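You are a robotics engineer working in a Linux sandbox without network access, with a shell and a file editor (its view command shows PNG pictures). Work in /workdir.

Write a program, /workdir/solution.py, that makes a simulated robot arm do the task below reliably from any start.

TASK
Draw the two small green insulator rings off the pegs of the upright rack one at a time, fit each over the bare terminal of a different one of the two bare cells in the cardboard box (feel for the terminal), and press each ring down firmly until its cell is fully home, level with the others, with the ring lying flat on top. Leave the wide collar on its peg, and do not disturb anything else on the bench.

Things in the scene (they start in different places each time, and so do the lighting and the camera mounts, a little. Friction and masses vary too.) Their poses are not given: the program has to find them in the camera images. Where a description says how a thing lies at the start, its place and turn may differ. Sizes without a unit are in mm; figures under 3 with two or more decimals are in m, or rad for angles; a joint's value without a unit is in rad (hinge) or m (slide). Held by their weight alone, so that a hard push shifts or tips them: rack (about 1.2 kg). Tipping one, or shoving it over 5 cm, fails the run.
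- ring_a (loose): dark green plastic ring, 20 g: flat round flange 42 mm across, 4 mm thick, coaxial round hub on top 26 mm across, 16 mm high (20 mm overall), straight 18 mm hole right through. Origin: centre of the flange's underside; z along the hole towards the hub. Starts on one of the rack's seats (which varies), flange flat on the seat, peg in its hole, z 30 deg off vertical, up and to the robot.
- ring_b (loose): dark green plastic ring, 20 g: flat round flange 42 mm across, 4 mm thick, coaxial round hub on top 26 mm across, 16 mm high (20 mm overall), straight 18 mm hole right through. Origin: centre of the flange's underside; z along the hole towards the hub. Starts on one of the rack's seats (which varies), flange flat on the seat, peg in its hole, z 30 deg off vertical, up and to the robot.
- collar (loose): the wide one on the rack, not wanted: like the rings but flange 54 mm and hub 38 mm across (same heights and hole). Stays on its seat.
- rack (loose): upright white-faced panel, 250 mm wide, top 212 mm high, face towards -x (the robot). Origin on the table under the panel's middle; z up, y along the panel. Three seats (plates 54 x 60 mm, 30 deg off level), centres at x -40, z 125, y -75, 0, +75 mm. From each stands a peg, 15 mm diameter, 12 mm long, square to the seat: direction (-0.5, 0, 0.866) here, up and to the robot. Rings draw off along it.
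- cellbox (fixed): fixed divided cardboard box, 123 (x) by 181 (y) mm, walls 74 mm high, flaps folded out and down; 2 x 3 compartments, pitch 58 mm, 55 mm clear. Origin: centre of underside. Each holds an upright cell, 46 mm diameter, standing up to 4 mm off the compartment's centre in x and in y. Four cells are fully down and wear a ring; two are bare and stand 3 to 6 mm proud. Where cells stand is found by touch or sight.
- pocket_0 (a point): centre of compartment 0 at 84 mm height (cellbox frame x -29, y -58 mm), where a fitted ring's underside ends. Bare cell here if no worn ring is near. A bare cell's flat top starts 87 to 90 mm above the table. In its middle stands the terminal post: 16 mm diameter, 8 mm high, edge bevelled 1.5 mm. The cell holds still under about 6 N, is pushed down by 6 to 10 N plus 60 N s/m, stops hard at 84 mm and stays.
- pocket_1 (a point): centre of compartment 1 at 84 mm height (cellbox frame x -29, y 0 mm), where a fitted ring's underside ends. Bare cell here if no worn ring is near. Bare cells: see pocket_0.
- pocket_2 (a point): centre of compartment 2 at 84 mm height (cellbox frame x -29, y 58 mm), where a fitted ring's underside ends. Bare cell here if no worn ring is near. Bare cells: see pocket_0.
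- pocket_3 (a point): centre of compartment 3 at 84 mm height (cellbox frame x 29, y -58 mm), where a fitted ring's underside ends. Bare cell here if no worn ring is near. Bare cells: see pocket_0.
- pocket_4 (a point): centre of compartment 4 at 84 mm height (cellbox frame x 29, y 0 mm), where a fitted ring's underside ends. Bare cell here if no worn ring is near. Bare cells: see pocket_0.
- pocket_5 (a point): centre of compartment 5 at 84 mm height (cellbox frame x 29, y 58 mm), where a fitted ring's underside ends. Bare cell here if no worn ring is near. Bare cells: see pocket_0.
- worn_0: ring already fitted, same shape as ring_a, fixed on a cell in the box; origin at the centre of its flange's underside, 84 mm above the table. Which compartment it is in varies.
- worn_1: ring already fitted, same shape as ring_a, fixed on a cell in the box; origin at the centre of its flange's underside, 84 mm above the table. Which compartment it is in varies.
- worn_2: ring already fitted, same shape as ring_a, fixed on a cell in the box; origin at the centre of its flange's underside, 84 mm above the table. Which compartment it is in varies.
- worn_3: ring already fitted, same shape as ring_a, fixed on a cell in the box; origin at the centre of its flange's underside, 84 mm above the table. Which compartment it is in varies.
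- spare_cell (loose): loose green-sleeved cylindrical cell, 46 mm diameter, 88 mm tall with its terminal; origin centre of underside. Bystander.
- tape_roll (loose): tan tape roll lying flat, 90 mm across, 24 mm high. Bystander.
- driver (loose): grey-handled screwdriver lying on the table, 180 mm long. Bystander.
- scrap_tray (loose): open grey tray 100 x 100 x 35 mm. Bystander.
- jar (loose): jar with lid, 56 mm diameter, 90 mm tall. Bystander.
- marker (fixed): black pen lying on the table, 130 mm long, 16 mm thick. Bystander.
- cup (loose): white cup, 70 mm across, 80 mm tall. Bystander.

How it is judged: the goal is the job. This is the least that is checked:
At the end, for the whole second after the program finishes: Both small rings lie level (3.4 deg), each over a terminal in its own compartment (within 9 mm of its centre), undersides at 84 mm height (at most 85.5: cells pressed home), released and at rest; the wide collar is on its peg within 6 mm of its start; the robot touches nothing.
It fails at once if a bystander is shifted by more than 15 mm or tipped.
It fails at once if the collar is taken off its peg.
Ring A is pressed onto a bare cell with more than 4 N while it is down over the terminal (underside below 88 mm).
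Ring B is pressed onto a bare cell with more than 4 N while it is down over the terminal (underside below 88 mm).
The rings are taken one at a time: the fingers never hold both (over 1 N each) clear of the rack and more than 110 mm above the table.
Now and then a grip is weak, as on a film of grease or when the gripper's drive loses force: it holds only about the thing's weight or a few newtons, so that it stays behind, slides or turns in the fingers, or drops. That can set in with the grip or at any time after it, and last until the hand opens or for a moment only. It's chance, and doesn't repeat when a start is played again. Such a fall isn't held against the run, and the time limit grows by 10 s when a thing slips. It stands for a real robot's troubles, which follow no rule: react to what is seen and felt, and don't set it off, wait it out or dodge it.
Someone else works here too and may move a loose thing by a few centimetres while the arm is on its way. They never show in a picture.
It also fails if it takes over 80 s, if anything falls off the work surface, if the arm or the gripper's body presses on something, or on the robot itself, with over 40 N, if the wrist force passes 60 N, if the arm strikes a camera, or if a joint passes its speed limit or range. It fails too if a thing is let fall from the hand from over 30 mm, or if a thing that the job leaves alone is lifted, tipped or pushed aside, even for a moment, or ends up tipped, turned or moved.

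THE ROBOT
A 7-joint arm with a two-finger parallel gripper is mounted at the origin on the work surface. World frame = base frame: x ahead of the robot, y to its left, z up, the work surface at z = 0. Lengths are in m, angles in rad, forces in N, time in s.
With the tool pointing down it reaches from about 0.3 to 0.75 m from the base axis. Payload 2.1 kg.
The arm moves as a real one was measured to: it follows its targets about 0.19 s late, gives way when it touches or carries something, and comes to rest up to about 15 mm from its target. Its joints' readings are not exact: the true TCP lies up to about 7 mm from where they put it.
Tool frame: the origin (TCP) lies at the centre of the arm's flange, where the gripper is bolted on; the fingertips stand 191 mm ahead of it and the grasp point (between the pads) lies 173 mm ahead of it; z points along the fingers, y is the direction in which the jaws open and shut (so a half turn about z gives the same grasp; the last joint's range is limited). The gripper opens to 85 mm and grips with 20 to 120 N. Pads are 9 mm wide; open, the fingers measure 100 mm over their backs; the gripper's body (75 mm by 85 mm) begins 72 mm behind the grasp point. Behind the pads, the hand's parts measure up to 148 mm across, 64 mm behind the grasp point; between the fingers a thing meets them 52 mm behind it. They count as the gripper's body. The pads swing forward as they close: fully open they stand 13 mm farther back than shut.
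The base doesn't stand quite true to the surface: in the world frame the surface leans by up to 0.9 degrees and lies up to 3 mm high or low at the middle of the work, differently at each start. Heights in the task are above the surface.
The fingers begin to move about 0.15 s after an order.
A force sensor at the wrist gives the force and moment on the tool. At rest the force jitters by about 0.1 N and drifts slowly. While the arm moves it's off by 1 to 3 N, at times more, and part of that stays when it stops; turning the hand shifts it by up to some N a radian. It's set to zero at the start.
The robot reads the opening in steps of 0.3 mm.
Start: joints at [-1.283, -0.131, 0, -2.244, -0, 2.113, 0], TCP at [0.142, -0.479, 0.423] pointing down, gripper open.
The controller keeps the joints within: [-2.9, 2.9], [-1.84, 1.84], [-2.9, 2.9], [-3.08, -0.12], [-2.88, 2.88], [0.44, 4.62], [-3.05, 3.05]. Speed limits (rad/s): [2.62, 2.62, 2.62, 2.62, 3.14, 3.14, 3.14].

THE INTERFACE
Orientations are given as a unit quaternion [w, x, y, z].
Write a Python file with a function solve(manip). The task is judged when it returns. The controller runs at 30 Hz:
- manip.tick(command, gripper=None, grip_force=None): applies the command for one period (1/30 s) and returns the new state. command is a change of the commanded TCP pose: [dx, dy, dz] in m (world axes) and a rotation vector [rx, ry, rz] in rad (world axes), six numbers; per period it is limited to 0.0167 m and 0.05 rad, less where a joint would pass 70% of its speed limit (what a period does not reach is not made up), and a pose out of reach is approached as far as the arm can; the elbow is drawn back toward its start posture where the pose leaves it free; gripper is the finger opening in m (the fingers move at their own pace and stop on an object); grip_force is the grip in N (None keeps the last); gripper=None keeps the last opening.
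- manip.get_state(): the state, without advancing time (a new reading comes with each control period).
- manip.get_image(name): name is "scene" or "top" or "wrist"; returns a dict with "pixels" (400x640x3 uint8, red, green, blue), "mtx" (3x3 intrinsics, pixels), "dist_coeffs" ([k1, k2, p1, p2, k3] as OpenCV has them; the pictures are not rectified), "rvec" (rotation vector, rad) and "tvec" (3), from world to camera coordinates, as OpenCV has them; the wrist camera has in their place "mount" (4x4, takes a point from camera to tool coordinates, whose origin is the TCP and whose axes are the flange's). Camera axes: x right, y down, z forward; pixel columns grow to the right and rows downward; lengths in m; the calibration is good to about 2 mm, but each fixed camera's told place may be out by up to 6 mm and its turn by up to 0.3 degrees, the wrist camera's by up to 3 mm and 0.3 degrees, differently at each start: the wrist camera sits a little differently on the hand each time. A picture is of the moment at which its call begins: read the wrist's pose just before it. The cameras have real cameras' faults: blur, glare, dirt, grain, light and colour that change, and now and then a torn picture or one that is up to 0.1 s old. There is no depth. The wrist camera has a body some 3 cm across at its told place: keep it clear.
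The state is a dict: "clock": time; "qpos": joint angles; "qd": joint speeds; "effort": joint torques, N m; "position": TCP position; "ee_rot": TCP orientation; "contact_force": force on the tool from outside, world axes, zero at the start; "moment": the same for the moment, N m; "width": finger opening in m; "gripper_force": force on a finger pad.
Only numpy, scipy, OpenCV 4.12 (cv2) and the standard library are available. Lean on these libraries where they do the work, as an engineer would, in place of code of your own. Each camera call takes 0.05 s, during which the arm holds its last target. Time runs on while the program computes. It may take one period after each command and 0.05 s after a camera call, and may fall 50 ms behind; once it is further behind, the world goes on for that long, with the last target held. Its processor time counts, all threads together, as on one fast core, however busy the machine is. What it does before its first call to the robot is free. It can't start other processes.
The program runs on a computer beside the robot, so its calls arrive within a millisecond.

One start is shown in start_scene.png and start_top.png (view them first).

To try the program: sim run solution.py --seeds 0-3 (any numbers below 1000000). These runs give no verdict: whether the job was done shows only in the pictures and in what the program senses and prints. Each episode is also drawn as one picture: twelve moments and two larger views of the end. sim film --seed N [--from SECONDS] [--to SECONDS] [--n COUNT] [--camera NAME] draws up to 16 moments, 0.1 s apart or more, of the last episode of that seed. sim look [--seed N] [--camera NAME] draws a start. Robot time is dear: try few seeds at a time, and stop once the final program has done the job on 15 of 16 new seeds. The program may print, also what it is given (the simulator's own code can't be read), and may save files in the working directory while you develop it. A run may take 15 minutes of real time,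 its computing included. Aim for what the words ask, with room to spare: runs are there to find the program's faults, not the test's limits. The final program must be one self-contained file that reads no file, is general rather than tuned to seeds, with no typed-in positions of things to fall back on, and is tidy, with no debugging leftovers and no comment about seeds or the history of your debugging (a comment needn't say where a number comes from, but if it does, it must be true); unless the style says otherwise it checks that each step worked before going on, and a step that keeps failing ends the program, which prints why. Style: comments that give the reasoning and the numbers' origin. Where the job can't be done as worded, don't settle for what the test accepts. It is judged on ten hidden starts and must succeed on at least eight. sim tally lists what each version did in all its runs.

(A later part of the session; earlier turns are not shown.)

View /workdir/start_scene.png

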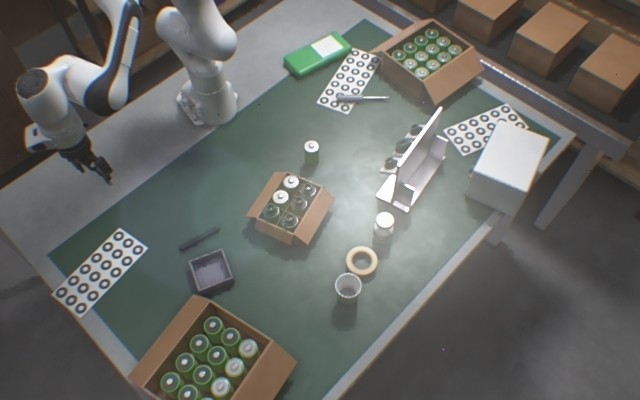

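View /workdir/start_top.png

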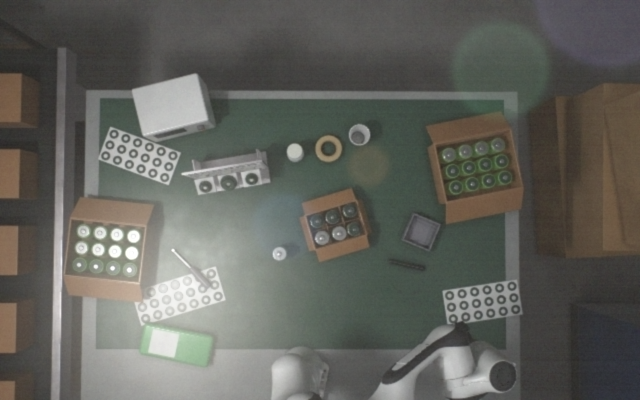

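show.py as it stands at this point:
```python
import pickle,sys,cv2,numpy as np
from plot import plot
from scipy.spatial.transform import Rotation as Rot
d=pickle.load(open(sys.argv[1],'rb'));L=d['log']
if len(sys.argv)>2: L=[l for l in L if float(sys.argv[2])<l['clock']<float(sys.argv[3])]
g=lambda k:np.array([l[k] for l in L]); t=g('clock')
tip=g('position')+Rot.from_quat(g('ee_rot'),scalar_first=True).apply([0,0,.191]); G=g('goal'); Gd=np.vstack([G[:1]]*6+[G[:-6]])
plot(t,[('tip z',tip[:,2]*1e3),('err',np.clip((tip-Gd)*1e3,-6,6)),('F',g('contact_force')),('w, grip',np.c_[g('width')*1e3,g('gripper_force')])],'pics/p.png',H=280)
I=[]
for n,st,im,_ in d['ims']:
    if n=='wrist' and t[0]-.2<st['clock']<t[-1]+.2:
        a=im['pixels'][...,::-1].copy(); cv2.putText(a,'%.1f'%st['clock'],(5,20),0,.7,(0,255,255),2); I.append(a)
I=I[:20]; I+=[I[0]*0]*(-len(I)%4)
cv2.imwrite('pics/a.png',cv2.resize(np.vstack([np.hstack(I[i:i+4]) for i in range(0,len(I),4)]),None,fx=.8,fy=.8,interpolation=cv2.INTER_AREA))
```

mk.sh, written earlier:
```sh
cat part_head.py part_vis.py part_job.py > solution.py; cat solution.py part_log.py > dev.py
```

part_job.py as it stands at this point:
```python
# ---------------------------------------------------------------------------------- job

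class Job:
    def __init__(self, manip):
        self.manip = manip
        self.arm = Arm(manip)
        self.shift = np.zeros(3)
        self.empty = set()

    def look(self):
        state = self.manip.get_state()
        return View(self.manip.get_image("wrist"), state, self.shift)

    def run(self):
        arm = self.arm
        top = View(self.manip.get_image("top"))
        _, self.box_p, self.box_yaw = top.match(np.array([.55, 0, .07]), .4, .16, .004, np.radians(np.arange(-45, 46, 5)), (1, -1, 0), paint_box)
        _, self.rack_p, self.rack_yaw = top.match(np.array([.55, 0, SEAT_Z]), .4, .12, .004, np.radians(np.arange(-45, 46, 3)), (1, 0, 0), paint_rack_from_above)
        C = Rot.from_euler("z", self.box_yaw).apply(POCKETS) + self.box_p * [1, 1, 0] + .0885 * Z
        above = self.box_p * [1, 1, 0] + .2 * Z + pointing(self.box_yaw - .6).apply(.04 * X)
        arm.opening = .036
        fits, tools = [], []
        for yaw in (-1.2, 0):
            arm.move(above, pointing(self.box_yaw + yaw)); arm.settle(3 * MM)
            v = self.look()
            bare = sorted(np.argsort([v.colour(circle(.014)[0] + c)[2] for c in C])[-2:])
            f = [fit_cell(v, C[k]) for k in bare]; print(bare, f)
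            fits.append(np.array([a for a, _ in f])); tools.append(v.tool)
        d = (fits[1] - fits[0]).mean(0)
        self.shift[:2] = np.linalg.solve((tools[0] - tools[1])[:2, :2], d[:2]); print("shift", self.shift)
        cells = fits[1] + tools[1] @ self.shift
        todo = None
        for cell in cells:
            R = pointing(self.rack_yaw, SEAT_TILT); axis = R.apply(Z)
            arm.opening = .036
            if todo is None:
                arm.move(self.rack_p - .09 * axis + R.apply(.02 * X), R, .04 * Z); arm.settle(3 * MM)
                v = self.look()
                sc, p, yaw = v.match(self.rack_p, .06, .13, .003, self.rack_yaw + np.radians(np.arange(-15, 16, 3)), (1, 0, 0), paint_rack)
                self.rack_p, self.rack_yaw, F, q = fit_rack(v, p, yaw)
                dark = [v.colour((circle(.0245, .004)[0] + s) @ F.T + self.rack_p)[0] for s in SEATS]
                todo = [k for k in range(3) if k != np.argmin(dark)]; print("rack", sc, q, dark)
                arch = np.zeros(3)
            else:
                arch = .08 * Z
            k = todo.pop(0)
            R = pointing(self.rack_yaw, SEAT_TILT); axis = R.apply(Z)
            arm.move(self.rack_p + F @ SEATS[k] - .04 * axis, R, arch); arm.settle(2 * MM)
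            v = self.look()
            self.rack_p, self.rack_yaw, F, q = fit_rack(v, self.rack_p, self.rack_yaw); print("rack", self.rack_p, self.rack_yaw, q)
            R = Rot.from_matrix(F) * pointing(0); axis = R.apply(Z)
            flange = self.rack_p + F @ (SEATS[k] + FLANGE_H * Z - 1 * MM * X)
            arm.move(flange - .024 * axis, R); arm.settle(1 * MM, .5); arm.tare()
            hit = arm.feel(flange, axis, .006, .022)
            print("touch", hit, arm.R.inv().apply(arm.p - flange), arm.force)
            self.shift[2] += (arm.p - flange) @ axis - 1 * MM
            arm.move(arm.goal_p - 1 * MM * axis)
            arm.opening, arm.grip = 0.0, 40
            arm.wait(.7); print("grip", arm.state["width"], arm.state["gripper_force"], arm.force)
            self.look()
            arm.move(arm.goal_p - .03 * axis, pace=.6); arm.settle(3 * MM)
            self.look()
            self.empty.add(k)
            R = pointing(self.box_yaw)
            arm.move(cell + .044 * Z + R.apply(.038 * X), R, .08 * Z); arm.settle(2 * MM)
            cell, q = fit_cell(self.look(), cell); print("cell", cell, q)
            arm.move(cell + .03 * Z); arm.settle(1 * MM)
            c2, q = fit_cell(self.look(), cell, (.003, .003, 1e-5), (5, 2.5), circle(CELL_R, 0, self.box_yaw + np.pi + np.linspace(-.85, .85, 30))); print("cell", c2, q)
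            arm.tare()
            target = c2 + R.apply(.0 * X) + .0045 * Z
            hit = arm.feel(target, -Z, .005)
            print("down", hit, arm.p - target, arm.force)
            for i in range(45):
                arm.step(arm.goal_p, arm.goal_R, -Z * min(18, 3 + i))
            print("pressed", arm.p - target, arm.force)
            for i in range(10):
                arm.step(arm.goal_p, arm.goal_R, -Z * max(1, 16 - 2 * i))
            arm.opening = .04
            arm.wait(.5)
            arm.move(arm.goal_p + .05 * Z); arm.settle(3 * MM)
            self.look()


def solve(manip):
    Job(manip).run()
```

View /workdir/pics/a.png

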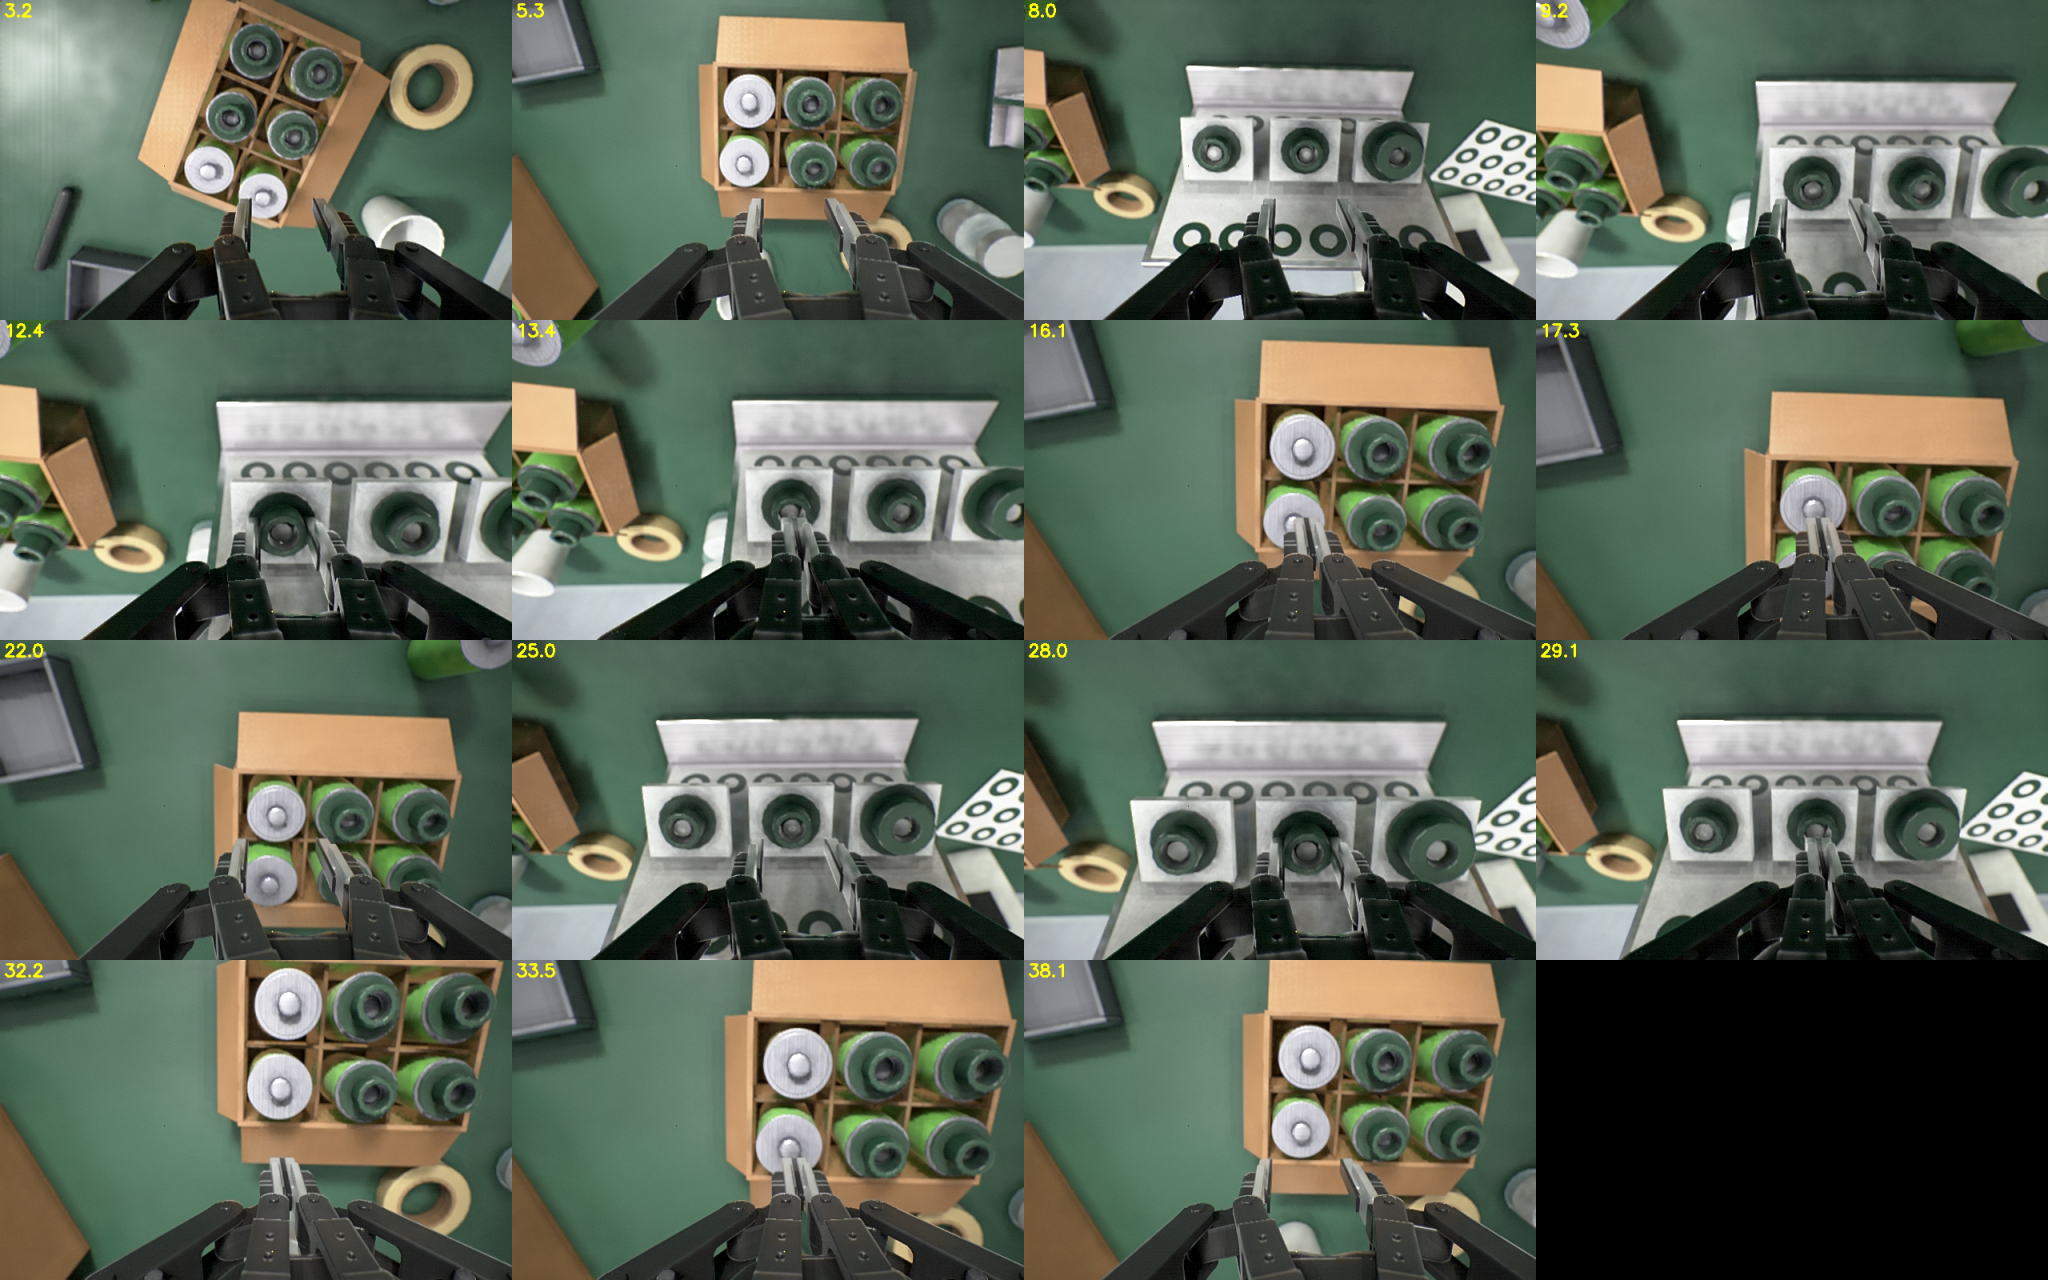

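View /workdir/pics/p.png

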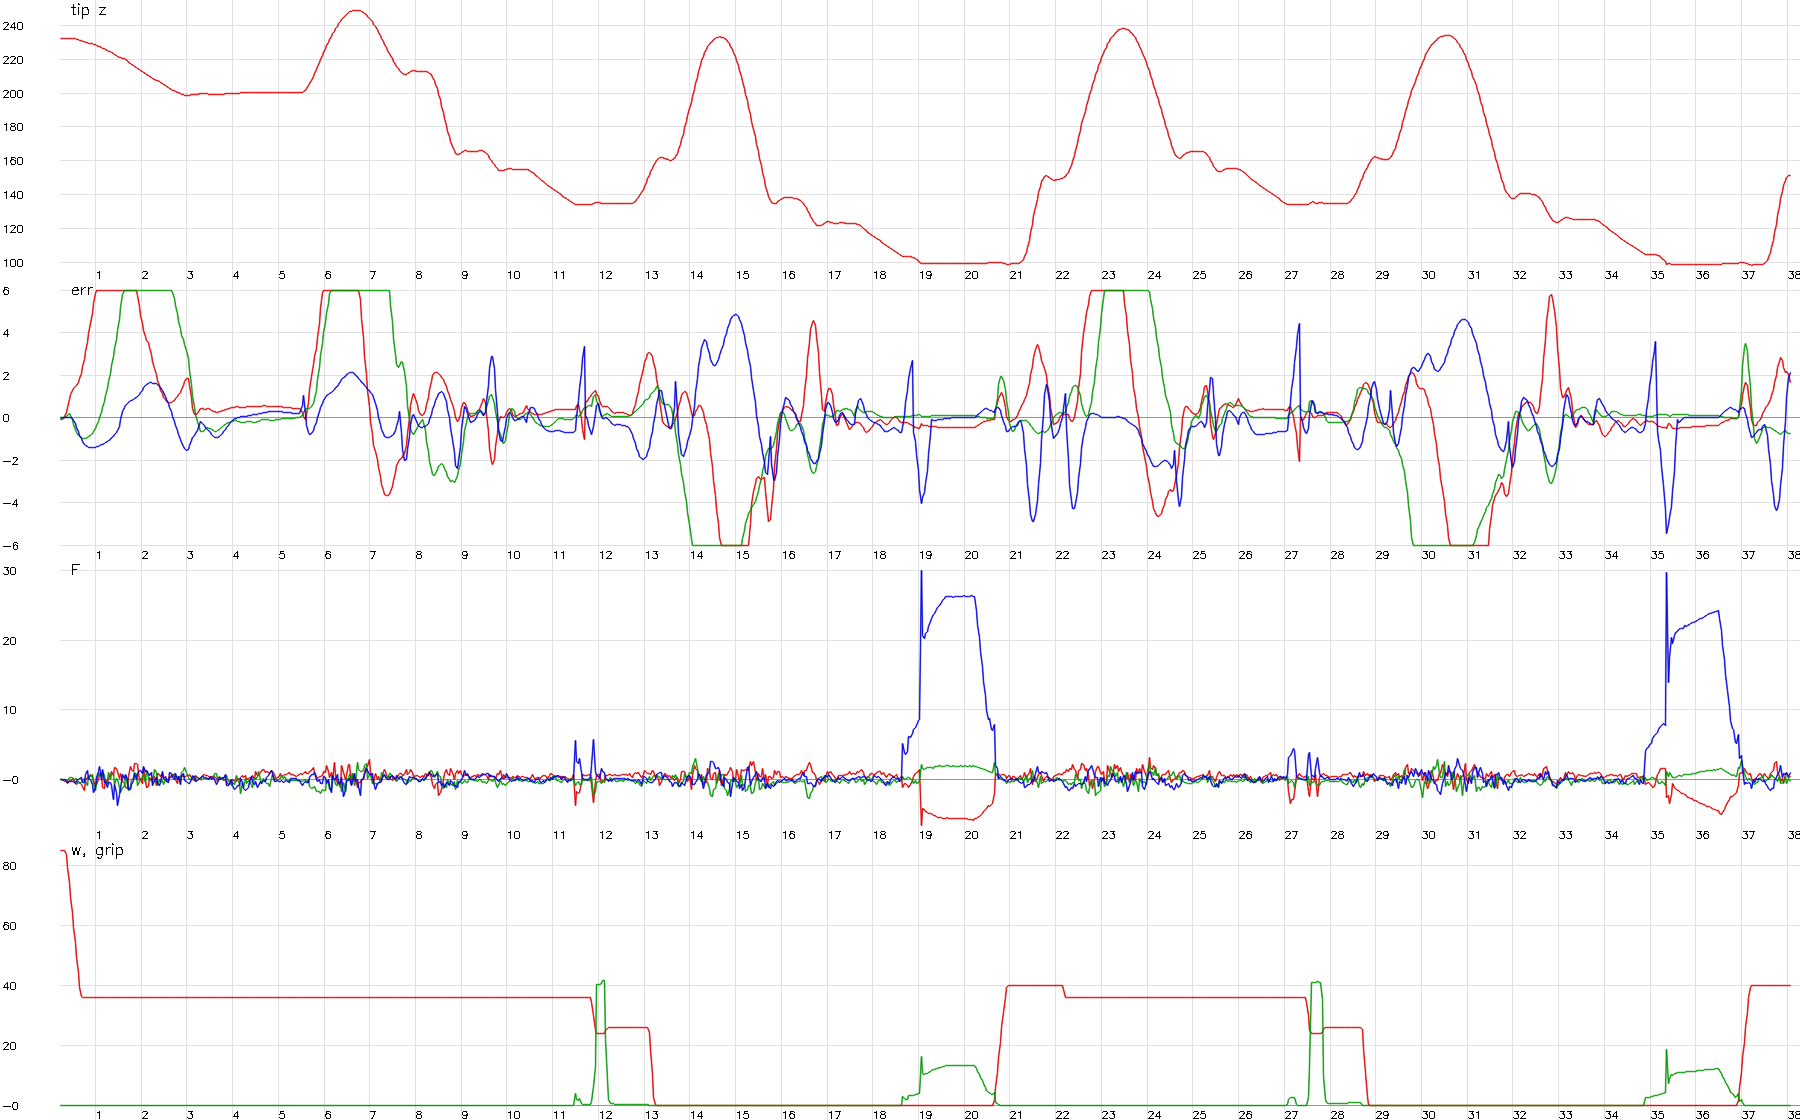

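```bash
cd /workdir; python3 - <<'E'
s=open('part_job.py').read()
a=s.index("            arm.opening, arm.grip = 0.0, 40"); b=s.index("            self.look()\n            arm.move(arm.goal_p - .03")
s=s[:a]+'''            for i in range(3):
                arm.opening, arm.grip = 0.0, 40
                arm.wait(.6); print("grip", arm.state["width"], arm.state["gripper_force"], arm.force)
                if arm.state["gripper_force"] > 15: break
                arm.opening = .036; arm.wait(.5)
'''+s[b:]
s=s.replace("min(18, 3 + i)","min(14, 3 + i/2)").replace("max(1, 16 - 2 * i)","max(1, 12 - 2 * i)")
open('part_job.py','w').write(s)
E
sh mk.sh; sim run dev.py --seeds 6-7; python3 show.py $(ls -t data/r_*|head -1); cp pics/a.png pics/a1.png; cp pics/p.png pics/p1.png;  python3 show.py $(ls -t data/r_*|head -2|tail -1)
```

View /workdir/pics/a.png

View /workdir/pics/a1.png

View /workdir/pics/p.png

```text
seed 6: ran (36.71 s, 0.14 s of it while the program computed)
  peaks (forces smoothed over 0.04 s; joint_speed as a share of its limit): {'wrist_N': 20.07, 'joint_speed': 0.37}
  printed:
    [np.int64(2), np.int64(4)] [(array([ 0.4363, -0.0398,  0.0804]), np.float64(0.125)), (array([ 0.4946, -0.1024,  0.0954]), np.float64(0.875))]
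    [np.int64(2), np.int64(4)] [(array([ 0.4401, -0.0358,  0.0812]), np.float64(0.2708333333333333)), (array([ 0.4942, -0.1023,  0.0965]), np.float64(0.9166666666666666))]
    shift [-0.0024  0.0002  0.    ]
    rack 0.633080828445352 0.6180555555555556 [np.float32(80.21577), np.float32(161.10413), np.float32(210.85889)]
    rack [0.6092 0.1526 0.1334] 0.1547371118383268 0.6111111111111112
    touch True [-0.      0.      0.0038] [-2.3191 -0.1036  2.1933]
    grip 0.023629999999999998 41.031054248360874 [ 0.0784 -0.2252 -0.2094]
    cell [ 0.4391 -0.0368  0.0795] 0.3125
    cell [ 0.4398 -0.0368  0.0795] 0.4
    down True [-0.0003  0.0001  0.0249] [-0.5232 -0.2638  3.1896]
    pressed [0.0004 0.0001 0.0191] [-0.9346  0.4568 17.5974]
    rack [0.6111 0.1538 0.1302] 0.14304622954157864 0.5833333333333334
    touch True [ 0.0009 -0.0003  0.0001] [-1.0734 -0.4699  2.575 ]
    grip 0.025575999999999998 8.201928459604915 [ 0.7865 -0.0149 -0.2148]
    grip 0.023629999999999998 41.02967789542163 [ 0.7032  0.0921 -0.1185]
    cell [ 0.4914 -0.1006  0.0936] 1.0
    cell [ 0.4913 -0.1015  0.0936] 0.7666666666666667
    down True [-0.0003  0.      0.0029] [-0.8497  0.4855  2.8534]
    pressed [-0.0005  0.0001 -0.0008] [-3.8457  0.9422 19.9192]
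    data/r_214535707.pkl
seed 7: ran (38.41 s, 0.14 s of it while the program computed)
  peaks (forces smoothed over 0.04 s; joint_speed as a share of its limit): {'wrist_N': 16.61, 'joint_speed': 0.46}
  printed:
    [np.int64(4), np.int64(5)] [(array([ 0.6709, -0.1556,  0.0973]), np.float64(0.9375)), (array([ 0.6585, -0.0954,  0.0962]), np.float64(0.8125))]
    [np.int64(4), np.int64(5)] [(array([ 0.6716, -0.1568,  0.0987]), np.float64(0.8541666666666666)), (array([ 0.6594, -0.0966,  0.0976]), np.float64(0.875))]
    shift [ 0.0006 -0.0011  0.    ]
    rack 0.6489093896735908 0.5625 [np.float32(110.28223), np.float32(101.56647), np.float32(45.058502)]
    rack [0.6156 0.1714 0.1362] -0.14893763296989818 0.4375
    touch True [ 0.0003 -0.0002  0.0035] [-1.9083 -0.3595  2.9393]
    grip 0.023908 40.83868948419877 [ 0.7007 -0.0235  0.1355]
    cell [ 0.6717 -0.1538  0.093 ] 0.875
    cell [ 0.6721 -0.1544  0.093 ] 0.7333333333333333
    down True [-0.0003  0.      0.0021] [-0.6547  0.2408  2.7595]
    pressed [-0.0001  0.0001 -0.0041] [-1.0968  0.5458 16.6584]
    rack [0.6169 0.1721 0.1336] -0.13489549417431987 0.5486111111111112
    touch True [ 0.0002 -0.0001 -0.0001] [-1.5793 -0.7962  2.6187]
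    grip 0.023908 40.672879685880616 [-0.1416 -0.0834  0.282 ]
    cell [ 0.6586 -0.0933  0.0936] 0.7916666666666666
    cell [ 0.6591 -0.0938  0.0936] 0.8
    down True [ 0.0002 -0.      0.0017] [-0.0009 -0.1705  2.9183]
    pressed [-0.0006  0.0001 -0.0042] [-1.6504  0.0935 16.0569]
    data/r_214527923.pkl
seed 6 drawn, picture: /workdir/pics/film_18_6.png
seed 7 drawn, picture: /workdir/pics/film_18_7.png
2 run
```

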